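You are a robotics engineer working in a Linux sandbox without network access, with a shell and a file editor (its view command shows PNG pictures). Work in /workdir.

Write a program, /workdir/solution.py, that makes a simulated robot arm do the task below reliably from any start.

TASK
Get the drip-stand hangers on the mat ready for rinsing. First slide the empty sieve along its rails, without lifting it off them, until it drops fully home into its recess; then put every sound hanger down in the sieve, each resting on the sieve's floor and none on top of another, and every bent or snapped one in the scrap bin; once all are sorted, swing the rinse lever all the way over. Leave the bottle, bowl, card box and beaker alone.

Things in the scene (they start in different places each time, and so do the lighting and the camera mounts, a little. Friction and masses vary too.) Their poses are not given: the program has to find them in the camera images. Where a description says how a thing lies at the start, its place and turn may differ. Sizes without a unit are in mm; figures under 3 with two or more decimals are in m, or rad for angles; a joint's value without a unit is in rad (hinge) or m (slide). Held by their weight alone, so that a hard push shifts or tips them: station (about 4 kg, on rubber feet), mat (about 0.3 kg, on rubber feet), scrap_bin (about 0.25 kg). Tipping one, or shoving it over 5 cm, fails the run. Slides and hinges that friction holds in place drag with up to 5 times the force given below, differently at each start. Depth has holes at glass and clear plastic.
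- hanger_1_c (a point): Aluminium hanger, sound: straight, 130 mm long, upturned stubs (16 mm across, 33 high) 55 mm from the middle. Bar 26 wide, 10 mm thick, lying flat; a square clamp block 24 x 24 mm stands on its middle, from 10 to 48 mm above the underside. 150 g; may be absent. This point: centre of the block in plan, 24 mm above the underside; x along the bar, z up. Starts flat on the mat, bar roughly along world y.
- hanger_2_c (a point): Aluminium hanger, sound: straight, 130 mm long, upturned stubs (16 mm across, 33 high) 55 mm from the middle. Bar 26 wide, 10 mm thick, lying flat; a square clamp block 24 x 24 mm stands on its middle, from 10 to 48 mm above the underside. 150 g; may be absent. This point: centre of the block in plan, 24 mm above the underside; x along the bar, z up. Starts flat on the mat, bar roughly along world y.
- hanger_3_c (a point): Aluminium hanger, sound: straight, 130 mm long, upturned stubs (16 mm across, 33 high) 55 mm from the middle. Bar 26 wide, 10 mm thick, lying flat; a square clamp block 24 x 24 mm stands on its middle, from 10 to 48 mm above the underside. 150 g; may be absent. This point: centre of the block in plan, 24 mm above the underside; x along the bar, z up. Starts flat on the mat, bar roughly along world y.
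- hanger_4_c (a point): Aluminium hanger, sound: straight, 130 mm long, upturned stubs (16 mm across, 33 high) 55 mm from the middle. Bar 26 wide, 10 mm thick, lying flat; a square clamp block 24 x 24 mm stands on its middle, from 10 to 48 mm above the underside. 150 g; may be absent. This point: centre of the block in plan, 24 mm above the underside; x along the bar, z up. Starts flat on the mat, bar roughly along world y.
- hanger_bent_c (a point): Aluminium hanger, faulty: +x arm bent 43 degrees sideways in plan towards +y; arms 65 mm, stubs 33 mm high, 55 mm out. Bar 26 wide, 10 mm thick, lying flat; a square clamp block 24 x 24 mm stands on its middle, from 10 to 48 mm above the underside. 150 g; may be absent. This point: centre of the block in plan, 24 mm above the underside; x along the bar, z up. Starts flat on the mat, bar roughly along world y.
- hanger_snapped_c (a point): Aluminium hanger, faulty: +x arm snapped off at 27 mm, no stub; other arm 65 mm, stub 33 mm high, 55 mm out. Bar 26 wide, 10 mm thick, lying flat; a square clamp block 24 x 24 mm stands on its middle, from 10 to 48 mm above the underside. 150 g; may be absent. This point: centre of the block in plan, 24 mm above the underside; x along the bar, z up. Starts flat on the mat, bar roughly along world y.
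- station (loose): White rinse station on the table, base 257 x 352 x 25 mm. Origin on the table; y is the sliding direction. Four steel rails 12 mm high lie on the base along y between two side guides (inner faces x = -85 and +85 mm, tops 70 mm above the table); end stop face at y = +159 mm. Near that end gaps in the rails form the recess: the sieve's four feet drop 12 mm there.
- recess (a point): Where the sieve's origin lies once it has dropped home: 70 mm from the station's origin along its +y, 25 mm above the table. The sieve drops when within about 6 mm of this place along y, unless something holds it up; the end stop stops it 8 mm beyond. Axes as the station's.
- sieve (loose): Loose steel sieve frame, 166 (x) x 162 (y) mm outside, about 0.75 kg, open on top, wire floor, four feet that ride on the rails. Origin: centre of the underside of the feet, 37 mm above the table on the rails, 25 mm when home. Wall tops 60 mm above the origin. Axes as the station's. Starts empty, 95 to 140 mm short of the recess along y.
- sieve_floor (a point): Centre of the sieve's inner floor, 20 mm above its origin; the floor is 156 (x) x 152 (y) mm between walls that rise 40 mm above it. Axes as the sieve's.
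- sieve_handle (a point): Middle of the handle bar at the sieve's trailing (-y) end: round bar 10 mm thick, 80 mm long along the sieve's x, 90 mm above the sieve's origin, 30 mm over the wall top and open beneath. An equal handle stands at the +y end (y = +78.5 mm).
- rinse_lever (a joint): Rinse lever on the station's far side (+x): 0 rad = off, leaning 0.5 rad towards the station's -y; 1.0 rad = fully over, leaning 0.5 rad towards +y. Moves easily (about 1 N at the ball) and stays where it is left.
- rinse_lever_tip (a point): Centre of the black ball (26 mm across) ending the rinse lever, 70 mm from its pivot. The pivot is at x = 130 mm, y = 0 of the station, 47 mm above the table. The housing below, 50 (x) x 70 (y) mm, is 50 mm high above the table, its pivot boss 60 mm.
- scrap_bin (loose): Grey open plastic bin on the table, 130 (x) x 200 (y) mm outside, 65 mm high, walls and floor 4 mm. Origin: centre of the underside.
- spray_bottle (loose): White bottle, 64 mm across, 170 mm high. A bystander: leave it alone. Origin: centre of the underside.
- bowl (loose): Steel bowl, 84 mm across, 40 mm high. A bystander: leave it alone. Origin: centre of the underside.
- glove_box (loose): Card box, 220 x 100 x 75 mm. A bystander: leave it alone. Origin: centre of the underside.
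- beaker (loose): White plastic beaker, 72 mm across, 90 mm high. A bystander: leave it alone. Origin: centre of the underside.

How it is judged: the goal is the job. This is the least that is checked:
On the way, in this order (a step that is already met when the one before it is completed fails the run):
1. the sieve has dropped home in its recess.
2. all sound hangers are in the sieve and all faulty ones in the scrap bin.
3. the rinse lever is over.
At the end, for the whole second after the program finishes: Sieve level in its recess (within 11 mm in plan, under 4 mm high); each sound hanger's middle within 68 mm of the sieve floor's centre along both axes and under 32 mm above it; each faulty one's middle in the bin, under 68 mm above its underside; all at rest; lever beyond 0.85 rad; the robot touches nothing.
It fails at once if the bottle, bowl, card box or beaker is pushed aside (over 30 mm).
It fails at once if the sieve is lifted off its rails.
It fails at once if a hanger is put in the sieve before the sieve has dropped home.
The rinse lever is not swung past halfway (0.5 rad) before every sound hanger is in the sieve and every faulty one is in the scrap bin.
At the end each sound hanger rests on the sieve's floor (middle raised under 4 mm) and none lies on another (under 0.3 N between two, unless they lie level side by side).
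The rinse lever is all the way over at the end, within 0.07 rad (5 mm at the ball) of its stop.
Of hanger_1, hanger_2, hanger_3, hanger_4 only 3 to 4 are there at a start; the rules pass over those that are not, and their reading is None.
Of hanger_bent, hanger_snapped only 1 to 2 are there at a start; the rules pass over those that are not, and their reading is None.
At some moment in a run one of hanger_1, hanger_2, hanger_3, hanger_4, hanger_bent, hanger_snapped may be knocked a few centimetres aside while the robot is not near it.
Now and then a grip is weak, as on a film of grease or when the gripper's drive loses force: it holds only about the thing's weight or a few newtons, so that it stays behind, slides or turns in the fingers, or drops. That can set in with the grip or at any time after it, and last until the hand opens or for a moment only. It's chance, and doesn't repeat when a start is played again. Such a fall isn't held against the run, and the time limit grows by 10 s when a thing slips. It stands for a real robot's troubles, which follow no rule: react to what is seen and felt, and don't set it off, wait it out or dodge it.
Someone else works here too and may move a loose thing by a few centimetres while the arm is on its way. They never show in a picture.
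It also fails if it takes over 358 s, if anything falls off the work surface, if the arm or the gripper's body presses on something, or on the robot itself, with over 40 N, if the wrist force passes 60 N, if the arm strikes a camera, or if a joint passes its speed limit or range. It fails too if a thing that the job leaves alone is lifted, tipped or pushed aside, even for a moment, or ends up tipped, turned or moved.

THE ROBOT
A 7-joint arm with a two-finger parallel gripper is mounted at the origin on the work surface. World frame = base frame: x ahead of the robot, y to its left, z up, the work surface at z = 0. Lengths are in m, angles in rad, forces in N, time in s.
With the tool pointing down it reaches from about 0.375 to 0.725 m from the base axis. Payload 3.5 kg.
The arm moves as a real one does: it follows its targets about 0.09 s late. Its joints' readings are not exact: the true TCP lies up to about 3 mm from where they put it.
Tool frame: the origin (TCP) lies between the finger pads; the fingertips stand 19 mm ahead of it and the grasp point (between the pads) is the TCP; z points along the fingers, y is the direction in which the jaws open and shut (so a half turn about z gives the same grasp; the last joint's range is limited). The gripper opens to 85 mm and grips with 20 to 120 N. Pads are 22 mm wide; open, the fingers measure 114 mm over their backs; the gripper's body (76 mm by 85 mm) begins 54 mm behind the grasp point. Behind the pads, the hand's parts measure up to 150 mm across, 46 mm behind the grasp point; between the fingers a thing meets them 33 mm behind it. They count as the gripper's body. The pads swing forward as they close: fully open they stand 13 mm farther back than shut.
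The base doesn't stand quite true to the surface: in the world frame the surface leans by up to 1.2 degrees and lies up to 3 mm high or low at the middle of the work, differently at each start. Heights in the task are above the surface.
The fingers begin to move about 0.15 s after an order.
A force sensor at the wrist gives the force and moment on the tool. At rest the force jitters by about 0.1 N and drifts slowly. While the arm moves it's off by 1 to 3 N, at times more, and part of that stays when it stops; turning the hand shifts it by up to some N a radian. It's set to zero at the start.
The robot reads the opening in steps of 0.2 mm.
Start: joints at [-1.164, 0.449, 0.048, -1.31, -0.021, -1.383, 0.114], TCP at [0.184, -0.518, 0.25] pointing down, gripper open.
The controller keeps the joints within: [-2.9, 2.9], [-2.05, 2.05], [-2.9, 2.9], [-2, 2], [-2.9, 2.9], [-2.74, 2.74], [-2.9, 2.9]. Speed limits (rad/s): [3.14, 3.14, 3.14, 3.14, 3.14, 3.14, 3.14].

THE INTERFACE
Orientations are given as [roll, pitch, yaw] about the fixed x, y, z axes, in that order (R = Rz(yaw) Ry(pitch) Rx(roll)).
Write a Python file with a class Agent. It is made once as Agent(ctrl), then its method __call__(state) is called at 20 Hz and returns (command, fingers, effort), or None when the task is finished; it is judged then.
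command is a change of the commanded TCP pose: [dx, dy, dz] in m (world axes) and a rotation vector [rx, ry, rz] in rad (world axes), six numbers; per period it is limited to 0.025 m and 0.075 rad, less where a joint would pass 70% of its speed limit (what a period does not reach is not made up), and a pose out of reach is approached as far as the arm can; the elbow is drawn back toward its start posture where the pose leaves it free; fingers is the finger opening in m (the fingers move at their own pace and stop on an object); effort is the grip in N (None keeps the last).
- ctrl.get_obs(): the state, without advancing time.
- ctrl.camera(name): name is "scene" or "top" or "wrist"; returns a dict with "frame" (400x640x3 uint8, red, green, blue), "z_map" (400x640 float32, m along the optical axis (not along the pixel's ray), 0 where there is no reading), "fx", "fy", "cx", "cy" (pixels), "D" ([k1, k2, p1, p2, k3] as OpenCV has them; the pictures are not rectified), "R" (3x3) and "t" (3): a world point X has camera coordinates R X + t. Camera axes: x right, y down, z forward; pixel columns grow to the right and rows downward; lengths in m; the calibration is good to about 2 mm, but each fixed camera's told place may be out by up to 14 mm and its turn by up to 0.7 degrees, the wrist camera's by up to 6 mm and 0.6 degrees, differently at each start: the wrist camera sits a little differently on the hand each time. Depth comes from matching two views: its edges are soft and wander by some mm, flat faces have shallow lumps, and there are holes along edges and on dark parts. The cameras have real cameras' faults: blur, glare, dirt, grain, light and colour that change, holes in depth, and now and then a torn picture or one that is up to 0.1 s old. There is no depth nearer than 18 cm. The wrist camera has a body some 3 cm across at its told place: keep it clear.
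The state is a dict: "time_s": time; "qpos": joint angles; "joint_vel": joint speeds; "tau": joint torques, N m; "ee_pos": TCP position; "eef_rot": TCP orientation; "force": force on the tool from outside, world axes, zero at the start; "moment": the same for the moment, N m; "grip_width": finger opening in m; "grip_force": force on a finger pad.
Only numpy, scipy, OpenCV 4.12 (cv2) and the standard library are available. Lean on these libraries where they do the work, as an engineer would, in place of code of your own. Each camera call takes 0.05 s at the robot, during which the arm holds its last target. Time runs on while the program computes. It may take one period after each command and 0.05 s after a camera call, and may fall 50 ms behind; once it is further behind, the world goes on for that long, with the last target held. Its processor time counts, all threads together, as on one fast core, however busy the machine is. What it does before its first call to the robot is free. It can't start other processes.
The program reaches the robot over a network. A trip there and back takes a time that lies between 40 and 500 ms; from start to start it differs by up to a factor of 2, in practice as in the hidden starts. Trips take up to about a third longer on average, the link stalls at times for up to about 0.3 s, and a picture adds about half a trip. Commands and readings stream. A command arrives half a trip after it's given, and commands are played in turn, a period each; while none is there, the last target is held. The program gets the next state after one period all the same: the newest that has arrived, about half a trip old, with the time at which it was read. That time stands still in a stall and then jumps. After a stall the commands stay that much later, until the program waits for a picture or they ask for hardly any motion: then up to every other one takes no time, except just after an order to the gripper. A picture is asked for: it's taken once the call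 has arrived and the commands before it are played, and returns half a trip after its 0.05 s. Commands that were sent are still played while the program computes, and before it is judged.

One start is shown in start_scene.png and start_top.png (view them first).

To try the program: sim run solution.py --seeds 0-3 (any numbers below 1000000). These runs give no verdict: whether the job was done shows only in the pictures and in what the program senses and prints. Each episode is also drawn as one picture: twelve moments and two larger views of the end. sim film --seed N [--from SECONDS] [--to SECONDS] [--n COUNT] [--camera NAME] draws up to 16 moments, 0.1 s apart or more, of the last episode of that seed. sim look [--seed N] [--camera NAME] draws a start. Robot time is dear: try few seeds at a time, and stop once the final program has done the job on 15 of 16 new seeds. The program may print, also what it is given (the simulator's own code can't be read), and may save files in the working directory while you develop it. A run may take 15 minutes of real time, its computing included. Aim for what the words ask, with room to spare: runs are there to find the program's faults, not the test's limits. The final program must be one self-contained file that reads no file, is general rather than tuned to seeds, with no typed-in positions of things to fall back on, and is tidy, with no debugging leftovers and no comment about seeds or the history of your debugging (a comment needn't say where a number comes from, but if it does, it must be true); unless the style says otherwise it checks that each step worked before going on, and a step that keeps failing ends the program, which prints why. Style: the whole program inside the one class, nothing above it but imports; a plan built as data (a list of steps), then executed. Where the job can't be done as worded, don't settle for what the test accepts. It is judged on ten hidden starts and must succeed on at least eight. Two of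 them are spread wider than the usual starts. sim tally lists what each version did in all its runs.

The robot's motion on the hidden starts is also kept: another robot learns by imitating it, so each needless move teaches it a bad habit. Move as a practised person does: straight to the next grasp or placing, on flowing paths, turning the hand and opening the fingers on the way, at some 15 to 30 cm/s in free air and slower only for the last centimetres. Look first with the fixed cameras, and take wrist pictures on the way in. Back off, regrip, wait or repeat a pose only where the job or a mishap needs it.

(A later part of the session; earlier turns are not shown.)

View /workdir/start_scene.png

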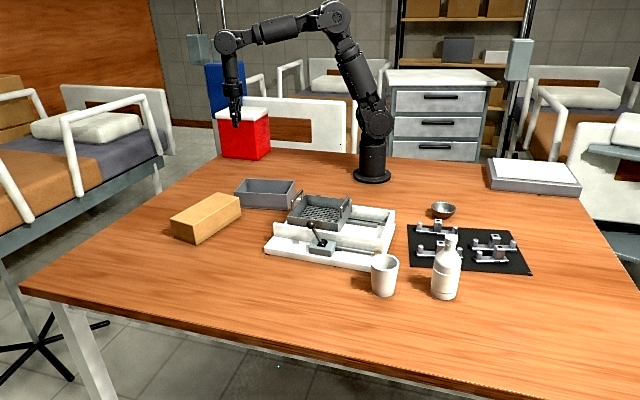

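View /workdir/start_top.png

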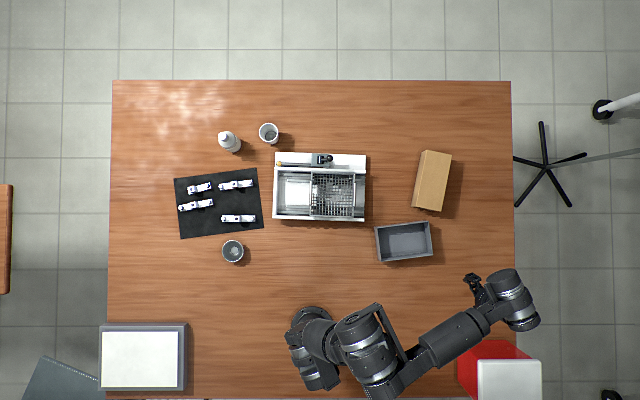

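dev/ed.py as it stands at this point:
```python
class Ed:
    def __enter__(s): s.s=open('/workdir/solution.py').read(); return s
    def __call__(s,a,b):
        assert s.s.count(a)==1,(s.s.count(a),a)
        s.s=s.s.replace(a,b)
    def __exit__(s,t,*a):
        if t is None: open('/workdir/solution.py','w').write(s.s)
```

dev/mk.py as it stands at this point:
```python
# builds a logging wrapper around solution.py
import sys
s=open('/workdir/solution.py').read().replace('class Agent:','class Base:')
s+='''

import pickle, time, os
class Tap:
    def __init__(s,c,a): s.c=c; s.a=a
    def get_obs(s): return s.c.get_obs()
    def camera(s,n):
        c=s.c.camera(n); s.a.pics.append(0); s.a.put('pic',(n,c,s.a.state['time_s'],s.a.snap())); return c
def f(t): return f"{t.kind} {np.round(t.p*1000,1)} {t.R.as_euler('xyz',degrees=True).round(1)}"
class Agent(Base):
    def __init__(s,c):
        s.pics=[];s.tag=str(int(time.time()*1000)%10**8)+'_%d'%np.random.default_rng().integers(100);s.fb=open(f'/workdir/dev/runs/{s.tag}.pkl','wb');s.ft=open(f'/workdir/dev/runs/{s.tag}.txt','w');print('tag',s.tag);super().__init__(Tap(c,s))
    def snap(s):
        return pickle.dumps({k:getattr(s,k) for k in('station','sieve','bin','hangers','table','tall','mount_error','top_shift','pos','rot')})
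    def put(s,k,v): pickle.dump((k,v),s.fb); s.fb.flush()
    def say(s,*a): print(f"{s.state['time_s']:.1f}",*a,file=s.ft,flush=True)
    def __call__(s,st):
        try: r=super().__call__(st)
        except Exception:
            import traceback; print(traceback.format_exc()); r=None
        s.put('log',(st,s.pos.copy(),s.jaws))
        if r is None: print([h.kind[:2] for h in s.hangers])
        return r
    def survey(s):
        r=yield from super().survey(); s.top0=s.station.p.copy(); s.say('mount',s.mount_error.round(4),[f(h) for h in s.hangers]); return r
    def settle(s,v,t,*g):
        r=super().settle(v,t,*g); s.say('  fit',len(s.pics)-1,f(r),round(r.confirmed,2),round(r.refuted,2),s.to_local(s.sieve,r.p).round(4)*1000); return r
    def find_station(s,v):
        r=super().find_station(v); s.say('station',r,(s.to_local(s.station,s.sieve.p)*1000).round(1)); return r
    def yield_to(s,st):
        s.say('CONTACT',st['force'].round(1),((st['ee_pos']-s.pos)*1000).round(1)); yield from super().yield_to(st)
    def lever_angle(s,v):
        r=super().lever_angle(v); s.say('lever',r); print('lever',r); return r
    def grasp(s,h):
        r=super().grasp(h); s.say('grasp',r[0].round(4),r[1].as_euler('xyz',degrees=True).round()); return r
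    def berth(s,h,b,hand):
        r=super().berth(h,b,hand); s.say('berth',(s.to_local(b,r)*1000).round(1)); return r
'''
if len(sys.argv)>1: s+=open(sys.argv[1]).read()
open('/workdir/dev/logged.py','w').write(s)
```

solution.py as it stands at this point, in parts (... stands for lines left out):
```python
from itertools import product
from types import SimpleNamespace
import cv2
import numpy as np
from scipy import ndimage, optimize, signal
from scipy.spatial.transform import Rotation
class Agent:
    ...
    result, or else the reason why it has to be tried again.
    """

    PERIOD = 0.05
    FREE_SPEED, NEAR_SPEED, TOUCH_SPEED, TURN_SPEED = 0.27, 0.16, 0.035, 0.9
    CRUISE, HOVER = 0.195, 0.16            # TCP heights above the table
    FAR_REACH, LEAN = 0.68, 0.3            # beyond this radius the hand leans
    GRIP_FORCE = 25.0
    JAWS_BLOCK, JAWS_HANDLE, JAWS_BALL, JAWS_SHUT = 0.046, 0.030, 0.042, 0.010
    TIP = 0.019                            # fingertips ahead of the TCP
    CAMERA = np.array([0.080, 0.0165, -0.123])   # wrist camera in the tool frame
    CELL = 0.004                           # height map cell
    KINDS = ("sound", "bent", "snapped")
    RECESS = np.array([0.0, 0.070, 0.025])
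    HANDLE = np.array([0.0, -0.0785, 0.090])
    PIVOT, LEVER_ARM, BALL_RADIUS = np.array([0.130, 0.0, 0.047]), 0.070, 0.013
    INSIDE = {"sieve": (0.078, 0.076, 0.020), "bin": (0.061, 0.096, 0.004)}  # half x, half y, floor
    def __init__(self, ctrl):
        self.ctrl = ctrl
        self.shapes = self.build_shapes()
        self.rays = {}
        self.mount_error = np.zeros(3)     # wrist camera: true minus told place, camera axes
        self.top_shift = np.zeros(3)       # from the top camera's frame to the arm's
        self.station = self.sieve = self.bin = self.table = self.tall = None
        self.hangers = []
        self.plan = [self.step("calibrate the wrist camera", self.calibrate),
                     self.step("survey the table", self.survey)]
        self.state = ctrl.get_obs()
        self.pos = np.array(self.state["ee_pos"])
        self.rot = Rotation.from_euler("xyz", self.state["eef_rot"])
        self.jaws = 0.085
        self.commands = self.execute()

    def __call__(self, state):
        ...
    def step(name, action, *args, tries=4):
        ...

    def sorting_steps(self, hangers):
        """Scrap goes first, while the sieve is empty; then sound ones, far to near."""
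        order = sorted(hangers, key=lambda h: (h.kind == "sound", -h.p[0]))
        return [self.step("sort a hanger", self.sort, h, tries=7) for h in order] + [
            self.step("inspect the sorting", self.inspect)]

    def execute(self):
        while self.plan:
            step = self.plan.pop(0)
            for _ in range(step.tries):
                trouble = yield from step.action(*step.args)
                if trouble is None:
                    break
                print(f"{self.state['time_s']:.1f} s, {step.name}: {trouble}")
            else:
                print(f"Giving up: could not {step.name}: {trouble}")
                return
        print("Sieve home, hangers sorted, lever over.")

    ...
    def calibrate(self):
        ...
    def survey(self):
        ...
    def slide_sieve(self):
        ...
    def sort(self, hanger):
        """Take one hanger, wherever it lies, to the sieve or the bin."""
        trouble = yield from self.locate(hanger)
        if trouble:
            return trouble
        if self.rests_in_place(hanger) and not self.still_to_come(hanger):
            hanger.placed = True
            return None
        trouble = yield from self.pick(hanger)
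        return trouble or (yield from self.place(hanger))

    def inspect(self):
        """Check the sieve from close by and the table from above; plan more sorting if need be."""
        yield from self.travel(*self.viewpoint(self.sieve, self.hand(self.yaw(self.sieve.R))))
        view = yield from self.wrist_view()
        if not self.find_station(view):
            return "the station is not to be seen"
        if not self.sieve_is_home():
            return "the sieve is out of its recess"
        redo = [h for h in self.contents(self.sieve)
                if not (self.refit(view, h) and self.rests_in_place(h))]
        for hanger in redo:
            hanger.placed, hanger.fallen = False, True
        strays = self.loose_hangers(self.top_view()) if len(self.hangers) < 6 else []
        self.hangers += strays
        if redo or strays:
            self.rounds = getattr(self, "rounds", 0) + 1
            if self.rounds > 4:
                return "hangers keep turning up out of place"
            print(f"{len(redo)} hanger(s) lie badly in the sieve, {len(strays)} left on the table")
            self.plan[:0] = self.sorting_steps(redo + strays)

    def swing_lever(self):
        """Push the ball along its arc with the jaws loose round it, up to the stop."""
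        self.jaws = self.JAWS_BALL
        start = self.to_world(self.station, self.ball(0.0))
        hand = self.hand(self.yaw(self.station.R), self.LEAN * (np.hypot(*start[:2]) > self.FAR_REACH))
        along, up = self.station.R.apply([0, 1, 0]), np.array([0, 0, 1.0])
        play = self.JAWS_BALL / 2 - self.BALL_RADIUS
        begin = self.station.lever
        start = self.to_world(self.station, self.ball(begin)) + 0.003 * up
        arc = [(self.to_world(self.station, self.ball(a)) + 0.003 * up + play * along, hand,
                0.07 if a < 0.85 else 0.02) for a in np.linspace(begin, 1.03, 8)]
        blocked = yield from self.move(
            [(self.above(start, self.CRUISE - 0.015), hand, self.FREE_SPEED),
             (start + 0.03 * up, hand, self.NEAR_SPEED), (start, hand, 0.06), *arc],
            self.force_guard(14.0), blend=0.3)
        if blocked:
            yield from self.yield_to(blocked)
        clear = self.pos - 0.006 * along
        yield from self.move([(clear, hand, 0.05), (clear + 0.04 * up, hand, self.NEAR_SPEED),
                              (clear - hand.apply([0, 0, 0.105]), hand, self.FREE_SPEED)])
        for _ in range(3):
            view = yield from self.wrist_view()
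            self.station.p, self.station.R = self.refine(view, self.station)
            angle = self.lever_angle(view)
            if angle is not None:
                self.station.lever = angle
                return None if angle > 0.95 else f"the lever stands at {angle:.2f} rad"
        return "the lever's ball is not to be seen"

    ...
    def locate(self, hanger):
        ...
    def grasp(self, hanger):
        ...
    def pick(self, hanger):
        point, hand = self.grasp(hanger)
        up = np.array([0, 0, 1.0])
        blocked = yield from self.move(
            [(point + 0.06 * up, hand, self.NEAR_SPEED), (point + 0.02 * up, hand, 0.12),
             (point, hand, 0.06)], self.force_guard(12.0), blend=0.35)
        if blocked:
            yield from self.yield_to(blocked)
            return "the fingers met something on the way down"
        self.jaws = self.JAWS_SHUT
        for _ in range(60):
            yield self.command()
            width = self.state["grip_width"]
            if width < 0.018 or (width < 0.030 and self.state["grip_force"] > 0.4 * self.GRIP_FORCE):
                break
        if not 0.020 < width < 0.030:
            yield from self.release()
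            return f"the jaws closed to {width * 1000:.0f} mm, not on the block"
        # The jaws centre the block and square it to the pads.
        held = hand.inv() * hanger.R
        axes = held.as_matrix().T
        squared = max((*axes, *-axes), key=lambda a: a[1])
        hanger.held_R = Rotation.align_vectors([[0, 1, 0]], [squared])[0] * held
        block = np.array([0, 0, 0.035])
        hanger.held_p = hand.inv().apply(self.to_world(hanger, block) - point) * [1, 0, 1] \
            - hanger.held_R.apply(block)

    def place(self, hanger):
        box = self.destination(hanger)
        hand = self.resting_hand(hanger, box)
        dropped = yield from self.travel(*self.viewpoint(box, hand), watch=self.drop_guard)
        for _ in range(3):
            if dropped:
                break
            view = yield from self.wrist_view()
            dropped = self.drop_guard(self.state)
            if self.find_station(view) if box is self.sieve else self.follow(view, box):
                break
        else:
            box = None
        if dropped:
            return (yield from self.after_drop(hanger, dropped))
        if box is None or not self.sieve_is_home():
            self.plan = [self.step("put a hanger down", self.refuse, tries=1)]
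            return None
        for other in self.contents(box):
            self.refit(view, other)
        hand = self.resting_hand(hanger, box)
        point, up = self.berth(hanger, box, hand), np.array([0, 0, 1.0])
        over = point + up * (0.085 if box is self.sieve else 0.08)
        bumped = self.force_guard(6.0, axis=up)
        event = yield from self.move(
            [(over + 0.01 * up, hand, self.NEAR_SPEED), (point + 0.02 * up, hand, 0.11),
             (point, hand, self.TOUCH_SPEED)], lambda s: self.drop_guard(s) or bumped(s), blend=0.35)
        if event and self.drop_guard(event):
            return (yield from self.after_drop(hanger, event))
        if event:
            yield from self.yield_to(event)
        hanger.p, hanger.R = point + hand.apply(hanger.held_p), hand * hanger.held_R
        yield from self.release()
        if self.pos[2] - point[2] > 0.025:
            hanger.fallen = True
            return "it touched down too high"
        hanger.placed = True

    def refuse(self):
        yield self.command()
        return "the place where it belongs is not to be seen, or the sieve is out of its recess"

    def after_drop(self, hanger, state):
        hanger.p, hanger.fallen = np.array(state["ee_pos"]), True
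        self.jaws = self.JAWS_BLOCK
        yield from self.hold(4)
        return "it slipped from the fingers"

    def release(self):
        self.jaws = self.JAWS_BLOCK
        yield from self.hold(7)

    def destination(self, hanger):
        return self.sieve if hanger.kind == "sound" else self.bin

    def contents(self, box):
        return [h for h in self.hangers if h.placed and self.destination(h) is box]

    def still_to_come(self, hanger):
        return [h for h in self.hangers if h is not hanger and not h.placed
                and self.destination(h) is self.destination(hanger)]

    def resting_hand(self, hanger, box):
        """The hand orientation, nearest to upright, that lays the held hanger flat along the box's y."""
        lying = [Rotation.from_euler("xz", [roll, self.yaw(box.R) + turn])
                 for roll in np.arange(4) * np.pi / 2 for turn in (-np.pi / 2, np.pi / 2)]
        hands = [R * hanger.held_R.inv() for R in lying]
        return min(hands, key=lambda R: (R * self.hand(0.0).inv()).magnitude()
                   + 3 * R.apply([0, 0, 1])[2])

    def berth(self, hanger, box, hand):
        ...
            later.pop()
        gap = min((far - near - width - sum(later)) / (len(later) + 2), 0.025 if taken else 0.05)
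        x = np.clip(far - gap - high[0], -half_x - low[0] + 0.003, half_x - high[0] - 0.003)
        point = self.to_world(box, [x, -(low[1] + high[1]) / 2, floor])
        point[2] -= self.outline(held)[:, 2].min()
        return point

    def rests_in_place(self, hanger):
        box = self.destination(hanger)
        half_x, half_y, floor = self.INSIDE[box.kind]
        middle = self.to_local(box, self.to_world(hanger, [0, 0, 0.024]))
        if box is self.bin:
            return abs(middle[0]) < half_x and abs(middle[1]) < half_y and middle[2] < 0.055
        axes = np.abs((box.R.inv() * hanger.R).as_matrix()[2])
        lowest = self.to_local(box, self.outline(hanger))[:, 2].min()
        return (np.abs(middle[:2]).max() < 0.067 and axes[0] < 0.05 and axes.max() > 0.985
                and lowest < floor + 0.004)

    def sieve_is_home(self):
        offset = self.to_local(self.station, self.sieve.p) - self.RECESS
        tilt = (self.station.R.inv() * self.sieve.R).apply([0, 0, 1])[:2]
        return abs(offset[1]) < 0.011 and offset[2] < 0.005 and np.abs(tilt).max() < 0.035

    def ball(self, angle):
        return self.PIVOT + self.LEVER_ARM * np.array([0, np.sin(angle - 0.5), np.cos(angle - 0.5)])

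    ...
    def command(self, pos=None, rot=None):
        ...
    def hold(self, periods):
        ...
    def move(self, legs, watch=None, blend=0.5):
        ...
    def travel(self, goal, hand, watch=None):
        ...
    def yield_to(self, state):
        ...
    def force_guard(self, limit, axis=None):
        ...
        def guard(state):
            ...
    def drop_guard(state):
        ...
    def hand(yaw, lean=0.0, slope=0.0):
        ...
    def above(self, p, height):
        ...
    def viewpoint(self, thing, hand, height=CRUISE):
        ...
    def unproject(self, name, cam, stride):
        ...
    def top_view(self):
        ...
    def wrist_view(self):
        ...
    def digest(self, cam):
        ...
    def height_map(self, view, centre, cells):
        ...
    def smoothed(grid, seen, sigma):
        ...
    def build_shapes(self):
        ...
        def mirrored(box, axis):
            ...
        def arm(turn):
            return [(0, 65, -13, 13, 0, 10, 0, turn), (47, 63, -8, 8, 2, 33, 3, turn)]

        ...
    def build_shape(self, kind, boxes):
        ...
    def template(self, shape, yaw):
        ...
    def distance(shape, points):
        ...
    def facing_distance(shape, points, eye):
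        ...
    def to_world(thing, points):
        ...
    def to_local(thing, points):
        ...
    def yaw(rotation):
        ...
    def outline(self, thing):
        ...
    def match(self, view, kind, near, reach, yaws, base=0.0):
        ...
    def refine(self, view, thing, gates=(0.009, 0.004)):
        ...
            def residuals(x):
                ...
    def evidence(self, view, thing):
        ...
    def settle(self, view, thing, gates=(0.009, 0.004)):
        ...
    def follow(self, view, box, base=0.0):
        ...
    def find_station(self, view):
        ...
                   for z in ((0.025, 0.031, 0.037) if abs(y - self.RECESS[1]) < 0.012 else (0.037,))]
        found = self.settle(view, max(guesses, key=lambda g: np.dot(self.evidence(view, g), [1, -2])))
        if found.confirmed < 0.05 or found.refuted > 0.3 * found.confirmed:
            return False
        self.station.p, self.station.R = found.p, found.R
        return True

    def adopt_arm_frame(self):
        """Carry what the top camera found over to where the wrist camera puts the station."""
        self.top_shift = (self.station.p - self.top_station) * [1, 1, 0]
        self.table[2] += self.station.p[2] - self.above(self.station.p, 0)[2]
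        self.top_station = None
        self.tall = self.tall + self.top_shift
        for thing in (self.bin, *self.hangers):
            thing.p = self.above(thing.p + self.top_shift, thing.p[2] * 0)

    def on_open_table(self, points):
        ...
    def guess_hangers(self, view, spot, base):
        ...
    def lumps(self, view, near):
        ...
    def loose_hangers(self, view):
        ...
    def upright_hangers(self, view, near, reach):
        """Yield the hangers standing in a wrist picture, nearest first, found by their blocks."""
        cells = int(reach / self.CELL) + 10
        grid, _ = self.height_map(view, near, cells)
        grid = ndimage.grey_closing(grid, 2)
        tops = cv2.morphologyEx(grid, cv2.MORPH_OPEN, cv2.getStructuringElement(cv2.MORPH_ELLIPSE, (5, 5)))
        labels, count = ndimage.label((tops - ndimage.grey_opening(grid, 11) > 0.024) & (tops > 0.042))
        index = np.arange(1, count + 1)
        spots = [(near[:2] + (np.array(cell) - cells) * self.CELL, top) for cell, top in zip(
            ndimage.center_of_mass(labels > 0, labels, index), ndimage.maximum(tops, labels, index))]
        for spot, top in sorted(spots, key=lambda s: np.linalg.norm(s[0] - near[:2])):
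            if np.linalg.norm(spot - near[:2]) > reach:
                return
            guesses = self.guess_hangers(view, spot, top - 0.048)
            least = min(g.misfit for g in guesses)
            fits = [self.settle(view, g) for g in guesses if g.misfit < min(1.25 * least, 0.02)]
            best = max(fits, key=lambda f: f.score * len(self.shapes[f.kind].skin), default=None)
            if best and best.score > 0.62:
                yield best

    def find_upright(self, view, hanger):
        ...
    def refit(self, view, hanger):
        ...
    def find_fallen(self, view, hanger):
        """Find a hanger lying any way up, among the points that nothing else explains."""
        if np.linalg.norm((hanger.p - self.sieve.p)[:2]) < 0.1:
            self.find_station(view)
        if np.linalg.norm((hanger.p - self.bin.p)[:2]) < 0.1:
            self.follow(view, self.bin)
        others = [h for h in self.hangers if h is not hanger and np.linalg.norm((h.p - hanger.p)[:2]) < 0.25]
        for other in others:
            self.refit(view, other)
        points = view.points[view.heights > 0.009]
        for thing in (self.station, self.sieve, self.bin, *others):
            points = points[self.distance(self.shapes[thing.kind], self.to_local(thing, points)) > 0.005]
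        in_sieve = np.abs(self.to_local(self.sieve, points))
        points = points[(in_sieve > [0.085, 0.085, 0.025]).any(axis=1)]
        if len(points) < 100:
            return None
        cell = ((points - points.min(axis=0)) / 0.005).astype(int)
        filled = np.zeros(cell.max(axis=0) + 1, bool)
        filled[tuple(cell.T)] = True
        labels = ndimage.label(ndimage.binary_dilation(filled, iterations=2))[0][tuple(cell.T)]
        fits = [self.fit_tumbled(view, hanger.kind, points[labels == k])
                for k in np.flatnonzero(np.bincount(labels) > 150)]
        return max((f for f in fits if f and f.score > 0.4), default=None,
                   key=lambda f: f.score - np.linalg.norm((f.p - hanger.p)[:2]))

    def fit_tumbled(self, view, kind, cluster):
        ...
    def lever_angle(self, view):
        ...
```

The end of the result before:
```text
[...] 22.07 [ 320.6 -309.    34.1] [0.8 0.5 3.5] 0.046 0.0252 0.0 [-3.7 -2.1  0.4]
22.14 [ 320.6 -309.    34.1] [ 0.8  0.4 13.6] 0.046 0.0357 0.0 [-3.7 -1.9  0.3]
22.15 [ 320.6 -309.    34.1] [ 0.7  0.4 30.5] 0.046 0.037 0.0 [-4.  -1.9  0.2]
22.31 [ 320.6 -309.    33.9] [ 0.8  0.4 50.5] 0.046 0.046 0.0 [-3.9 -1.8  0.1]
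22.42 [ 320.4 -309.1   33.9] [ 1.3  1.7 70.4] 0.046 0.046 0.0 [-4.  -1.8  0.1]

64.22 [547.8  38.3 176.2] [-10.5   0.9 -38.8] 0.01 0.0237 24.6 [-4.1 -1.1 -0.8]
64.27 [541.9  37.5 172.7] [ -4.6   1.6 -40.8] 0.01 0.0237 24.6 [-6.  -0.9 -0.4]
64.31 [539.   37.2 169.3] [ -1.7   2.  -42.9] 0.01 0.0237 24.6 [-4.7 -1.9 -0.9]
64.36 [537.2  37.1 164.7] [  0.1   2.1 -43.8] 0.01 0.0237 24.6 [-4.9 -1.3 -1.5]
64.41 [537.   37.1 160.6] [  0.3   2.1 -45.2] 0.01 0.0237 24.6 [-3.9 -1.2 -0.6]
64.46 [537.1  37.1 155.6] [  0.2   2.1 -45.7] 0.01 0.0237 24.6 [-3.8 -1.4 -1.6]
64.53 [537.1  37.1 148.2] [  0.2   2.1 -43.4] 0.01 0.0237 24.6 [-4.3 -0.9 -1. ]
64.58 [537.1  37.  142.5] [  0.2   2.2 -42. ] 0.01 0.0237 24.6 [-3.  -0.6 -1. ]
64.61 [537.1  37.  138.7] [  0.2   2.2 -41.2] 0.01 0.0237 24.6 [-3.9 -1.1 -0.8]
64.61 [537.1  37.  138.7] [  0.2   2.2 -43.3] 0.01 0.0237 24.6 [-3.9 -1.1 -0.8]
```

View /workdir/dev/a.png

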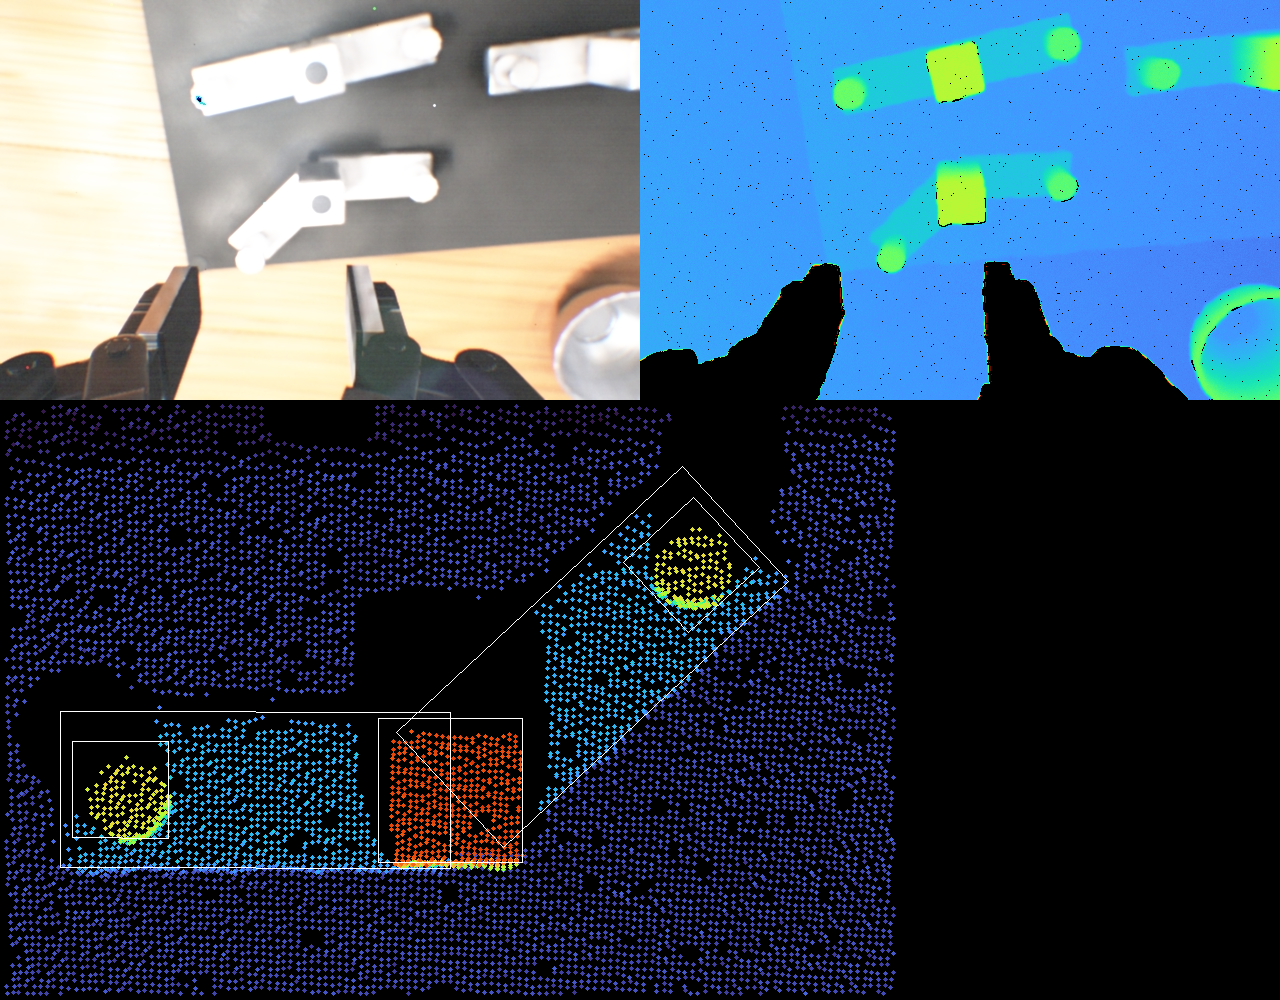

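```bash
cd /workdir/dev; python3 - <<'E'
from ed import *
with Ed() as rep:
  def cut(a,b,new):
      i=rep.s.index(a); j=rep.s.index(b,i); rep.s=rep.s[:i]+new+rep.s[j:]
  rep("GRIP_FORCE = 25.0","GRIP_FORCE = 20.0")
  rep("(47, 63, -8, 8, 2, 33, 3, turn)","(47.5, 62.5, -7.5, 7.5, 2, 33, 3, turn)")
  rep("best.score > 0.62","best.score > 0.48")
  rep('''    KINDS = (''','''    STRIP, LEAST_GAP = 0.002, 0.0035       # floor strips of sieve and bin; room beside a hanger
    KINDS = (''')
  rep('''        self.hangers = []
        self.plan''','''        self.hangers = []
        self.taken = {kind: np.zeros(round(2 * half_x / self.STRIP), bool)
                      for kind, (half_x, _, _) in self.INSIDE.items()}
        self.repairs = 0
        self.plan''')
  rep('''        if self.rests_in_place(hanger) and not self.still_to_come(hanger):
            hanger.placed = True
            return None
        trouble = yield from self.pick(hanger)
        return trouble or (yield from self.place(hanger))
''','''        box = self.destination(hanger)
        if self.rests_in_place(hanger):
            taken = self.taken[box.kind] | self.strips_under(hanger, box)
            if self.share_out(box, taken, self.widths_to_come(box, hanger))[0] > self.LEAST_GAP + 0.001:
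                hanger.placed, self.taken[box.kind] = True, taken
                return None
        trouble = yield from self.pick(hanger)
        return trouble or (yield from self.place(hanger))

    def make_room(self, box):
        """Plan to lay afresh the hanger that is most in the way."""
        trouble = yield from self.take_stock(box)
        if trouble:
            return trouble
        worst = max(self.contents(box), key=lambda h: self.share_out(
            box, self.taken[box.kind] & ~self.strips_under(h, box), [0.026, *self.widths_to_come(box, h)])[0])
        worst.placed, worst.fallen = False, True
        return self.repair([self.step("sort a hanger", self.sort, worst, tries=7)])
''')
  cut('''        yield from self.travel(*self.viewpoint(self.sieve, self.hand(self.yaw(self.sieve.R))))
        view = yield from self.wrist_view()
        if not self.find_station(view):
            return "the station is not to be seen"''',"    def swing_lever",'''        trouble = yield from self.take_stock(self.sieve)
        if trouble:
            return trouble
        redo = [h for h in self.contents(self.sieve) if h.lost or not self.rests_in_place(h)]
        for hanger in redo:
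            hanger.placed, hanger.fallen = False, True
        strays = self.loose_hangers(self.top_view())
        self.hangers += strays
        if redo or strays:
            print(f"{len(redo)} hanger(s) lie badly in the sieve, {len(strays)} left on the table")
            return self.repair(self.sorting_steps(redo + strays))

''')
  rep('''    def execute(self):''','''    def repair(self, steps):
        """Put extra steps at the head of the plan, unless that has been needed too often."""
        self.repairs += 1
        if self.repairs > 8:
            return self.abandon("hangers keep turning up out of place")
        self.plan[:0] = steps

    def abandon(self, reason):
        self.failure = reason
        return reason

    def execute(self):''')
  rep('''                if trouble is None:
                    break
                print(f"{self.state['time_s']:.1f} s, {step.name}: {trouble}")
            else:
                print''','''                if trouble is None or self.failure:
                    break
                print(f"{self.state['time_s']:.1f} s, {step.name}: {trouble}")
            if trouble:
                print''')
  rep("        self.repairs = 0\n","        self.repairs, self.failure = 0, None\n")
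  rep('''        # The jaws centre''','''        hanger.origin = point, hand
        for box in (self.sieve, self.bin):
            if self.is_within(hanger, box):
                hanger.origin = None
                self.taken[box.kind] &= ~self.strips_under(hanger, box)
        # The jaws centre''')
  cut("    def place(self","    def after_drop",'''    def place(self, hanger):
        """Carry the held hanger over a free lane, see that it is still free, and set it down."""
        box = self.destination(hanger)
        point, hand, gap = self.berth(hanger, box)
        for _ in range(6):
            lane = SimpleNamespace(p=point)
            dropped = yield from self.travel(*self.viewpoint(lane, hand), watch=self.drop_guard)
            if not dropped:
                view = yield from self.wrist_view()
                dropped = self.drop_guard(self.state)
            if dropped:
                return (yield from self.after_drop(hanger, dropped))
            if self.find_box(view, box):
                point, hand, gap = self.berth(hanger, box)
                if abs(self.to_local(box, point)[0] - self.to_local(box, lane.p)[0]) < 0.022:
                    break
        else:
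            return self.abandon(f"the {box.kind} is not to be seen")
        if not self.sieve_is_home():
            return self.abandon("the sieve is out of its recess")
        if gap < self.LEAST_GAP and hanger.origin and self.contents(box):
            print(f"No room in the {box.kind}: putting the hanger back to make some")
            point, hand = hanger.origin
            dropped = yield from self.travel(self.above(point, self.CRUISE), hand, self.drop_guard)
            if dropped:
                return (yield from self.after_drop(hanger, dropped))
            return (yield from self.set_down(hanger, point, hand)) or self.repair([
                self.step("make room", self.make_room, box), self.step("sort a hanger", self.sort, hanger, tries=7)])
        trouble = yield from self.set_down(hanger, point, hand)
        if not trouble:
            hanger.placed = True
            self.taken[box.kind] |= self.strips_under(hanger, box)
        return trouble

    def set_down(self, hanger, point, hand):
        up = np.array([0, 0, 1.0])
        bumped = self.force_guard(6.0, axis=up)
        event = yield from self.move(
            [(point + 0.085 * up, hand, self.NEAR_SPEED), (point + 0.02 * up, hand, 0.1),
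             (point, hand, self.TOUCH_SPEED)], lambda s: self.drop_guard(s) or bumped(s), blend=0.35)
        if event and self.drop_guard(event):
            return (yield from self.after_drop(hanger, event))
        if event:
            yield from self.yield_to(event)
        hanger.p, hanger.R = point + hand.apply(hanger.held_p), hand * hanger.held_R
        yield from self.release()
        if self.drop_guard(self.state) or self.pos[2] - point[2] > 0.025:
            hanger.fallen = True
            return "it was not set down cleanly"

    def take_stock(self, box):
        """Look into the sieve or bin with an empty hand and find each hanger that was put there."""
        yield from self.travel(*self.viewpoint(box, self.hand(self.yaw(box.R))))
        view = yield from self.wrist_view()
        if not self.find_box(view, box):
            return f"the {box.kind} is not to be seen"
        if not self.sieve_is_home():
            return "the sieve is out of its recess"
        for hanger in self.contents(box):
            hanger.lost = not self.refit(view, hanger)
        for hanger in self.contents(box):
            found = hanger.lost and self.find_fallen(view, hanger)
            if found:
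                hanger.p, hanger.R, hanger.lost = found.p, found.R, False

''')
  cut("    def still_to_come","    def resting_hand",'''    def widths_to_come(self, box, besides):
        return [np.ptp(self.shapes[h.kind].corners[:, 1]) for h in self.hangers
                if h is not besides and not h.placed and self.destination(h) is box]

    def strips_under(self, hanger, box):
        x = self.to_local(box, self.outline(hanger))[:, 0] + self.INSIDE[box.kind][0]
        middles = (np.arange(len(self.taken[box.kind])) + 0.5) * self.STRIP
        return (middles > x.min()) & (middles < x.max())

    def share_out(self, box, taken, widths):
        """Deal hangers of these widths to the free lanes, evenly spaced.

        Returns the least gap left, and the far edge and the gap of the first hanger.
        """
        runs = np.flatnonzero(np.diff(np.r_[True, taken, True])).reshape(-1, 2)
        lanes = runs * self.STRIP - self.INSIDE[box.kind][0] if len(runs) else np.zeros((1, 2))
        if not widths:
            return np.inf, None, None
        free, counts, chosen = np.diff(lanes)[:, 0], np.zeros(len(lanes)), []
        for width in widths:
            chosen.append(np.argmax((free - width) / (counts + 2)))
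            free[chosen[-1]] -= width
            counts[chosen[-1]] += 1
        gaps = (free / (counts + 1))[chosen]
        return gaps.min(), lanes[chosen[0], 1] - gaps[0], gaps[0]

''')
  cut("    def berth","    def rests_in_place",'''    def berth(self, hanger, box):
        """The hand pose that rests the held hanger in a free lane, and the gap left beside it."""
        half_x, _, floor = self.INSIDE[box.kind]
        hand = self.resting_hand(hanger, box)
        held = SimpleNamespace(kind=hanger.kind, p=hand.apply(hanger.held_p), R=hand * hanger.held_R)
        body = box.R.inv().apply(self.outline(held))
        low, high = body.min(axis=0), body.max(axis=0)
        widths = [high[0] - low[0], *self.widths_to_come(box, hanger)]
        for count in range(len(widths), 0, -1):      # leave room for as many of the others as will fit
            _, far, gap = self.share_out(box, self.taken[box.kind], widths[:count])
            if gap > self.LEAST_GAP:
                break
        x = np.clip(far, -half_x + widths[0] + self.LEAST_GAP, half_x - self.LEAST_GAP) - high[0]
        point = self.to_world(box, [x, -(low[1] + high[1]) / 2, floor])
        point[2] -= self.outline(held)[:, 2].min()
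        return point, hand, gap

    def is_within(self, hanger, box):
        return np.all(np.abs(self.to_local(box, hanger.p)[:2]) < self.INSIDE[box.kind][:2])

''')
  rep('''    def adopt_arm_frame''','''    def find_box(self, view, box):
        """Find the sieve or the bin, and note which strips of its floor are seen to be taken or free."""
        if not (self.find_station(view) if box is self.sieve else self.follow(view, box)):
            return False
        half_x, half_y, floor = self.INSIDE[box.kind]
        taken = self.taken[box.kind]
        x, y, z = (self.to_local(box, view.points) - [0, 0, floor]).T
        cells = dict(bins=(len(taken), 10), range=((-half_x, half_x), (0.006 - half_y, half_y - 0.006)))
        raised = (z > 0.006) & (np.abs(x) < half_x - 0.004)
        taken &= (np.histogram2d(x, y, **cells)[0] > 0).mean(axis=1) < 0.65
        taken |= np.histogram2d(x[raised], y[raised], **cells)[0].sum(axis=1) > 10
        return True

    def adopt_arm_frame''')
  rep('''        if np.linalg.norm((hanger.p - self.sieve.p)[:2]) < 0.1:
            self.find_station(view)
        if np.linalg.norm((hanger.p - self.bin.p)[:2]) < 0.1:
            self.follow(view, self.bin)
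        others = [h for h in self.hangers if h is not hanger and np.linalg.norm((h.p - hanger.p)[:2]) < 0.25]
        for other in others:
            self.refit(view, other)
''','''        for box in (self.sieve, self.bin):
            if np.linalg.norm((hanger.p - box.p)[:2]) < 0.1:
                self.find_box(view, box)
        others = [h for h in self.hangers if h is not hanger and np.linalg.norm((h.p - hanger.p)[:2]) < 0.25]
        for other in others:
            self.refit(view, other)
''')
  rep("thing.p = self.above(thing.p + self.top_shift, thing.p[2] * 0)","thing.p = self.above(thing.p + self.top_shift, 0)")
s=open('mk.py').read()
s=s.replace("""def berth(s,h,b,hand):
        r=super().berth(h,b,hand); s.say('berth',(s.to_local(b,r)*1000).round(1)); return r""","""def berth(s,h,b):
        r=super().berth(h,b); s.say('berth',(s.to_local(b,r[0])*1000).round(1),round(r[2],4),''.join('.#'[int(t)] for t in s.taken[b.kind])); return r""").replace("'pos','rot')","'pos','rot','taken')")
open('mk.py','w').write(s)
E
python3 mk.py; cd ..; time sim run dev/logged.py --seeds 0-3
```

```text
seed 0: ran (70.97 s, 2.54 s of it while the program computed)
  peaks (forces smoothed over 0.04 s; joint_speed as a share of its limit): {'wrist_N': 7.28, 'joint_speed': 0.31}; upsets: ['hanger_2 knocked at 49.6 s']
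  printed:
    tag 19548538_96
    Giving up: could not sort a hanger: the sieve is not to be seen
    ['so', 'so', 'so', 'so', 'be']
seed 1: ran (105.27 s, 6.16 s of it while the program computed)
  peaks (forces smoothed over 0.04 s; joint_speed as a share of its limit): {'wrist_N': 10.87, 'joint_speed': 0.29}; upsets: ['hanger_3 knocked at 36.0 s']
  printed:
    tag 19548498_89
    4.9 s, slide the sieve home: the station is not where it was
    6.2 s, slide the sieve home: the station is not where it was
    12.0 s, slide the sieve home: the sieve is not to be seen after the push
    66.3 s, sort a hanger: it is not standing where it was seen
    71.8 s, sort a hanger: it slipped from the fingers
    77.2 s, sort a hanger: it lies somewhere else
    84.7 s, sort a hanger: it lies somewhere else
    lever 0.9880792166493633
    Sieve home, hangers sorted, lever over.
    ['so', 'so', 'so', 'be', 'so']
seed 2: ran (97.17 s, 5.79 s of it while the program computed)
  peaks (forces smoothed over 0.04 s; joint_speed as a share of its limit): {'wrist_N': 7.02, 'joint_speed': 0.7}; upsets: ['scrap_bin was moved 19 mm at 17.1 s', 'hanger_snapped knocked at 47.9 s']
  printed:
    tag 19548497_31
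    0 hanger(s) lie badly in the sieve, 1 left on the table
    58.3 s, sort a hanger: it is not standing where it was seen
    63.2 s, sort a hanger: the jaws closed to 15 mm, not on the block
    69.3 s, sort a hanger: it lies somewhere else
    75.6 s, sort a hanger: it lies somewhere else
    82.0 s, sort a hanger: it lies somewhere else
    88.5 s, sort a hanger: it lies somewhere else
    95.2 s, sort a hanger: it lies somewhere else
    Giving up: could not sort a hanger: it lies somewhere else
    ['sn', 'so', 'so', 'so', 'sn']
seed 3: ran (8.32 s, 1.27 s of it while the program computed)
  peaks (forces smoothed over 0.04 s; joint_speed as a share of its limit): {'wrist_N': 2.74, 'joint_speed': 0.14}; upsets: ['scrap_bin was moved 25 mm at 2.8 s']
  printed:
    tag 19548590_38
    4.2 s, slide the sieve home: the station is not where it was
    5.5 s, slide the sieve home: the station is not where it was
    6.2 s, slide the sieve home: the station is not where it was
    6.8 s, slide the sieve home: the station is not where it was
    Giving up: could not slide the sieve home: the station is not where it was
    ['so', 'so', 'be', 'so', 'sn']
seed 0 drawn, picture: /workdir/pics/film_16_0.png
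seed 1 drawn, picture: /workdir/pics/film_16_1.png
seed 2 drawn, picture: /workdir/pics/film_16_2.png
seed 3 drawn, picture: /workdir/pics/film_16_3.png
4 run

real	2m44.005s
user	0m0.033s
sys	0m0.005s
```

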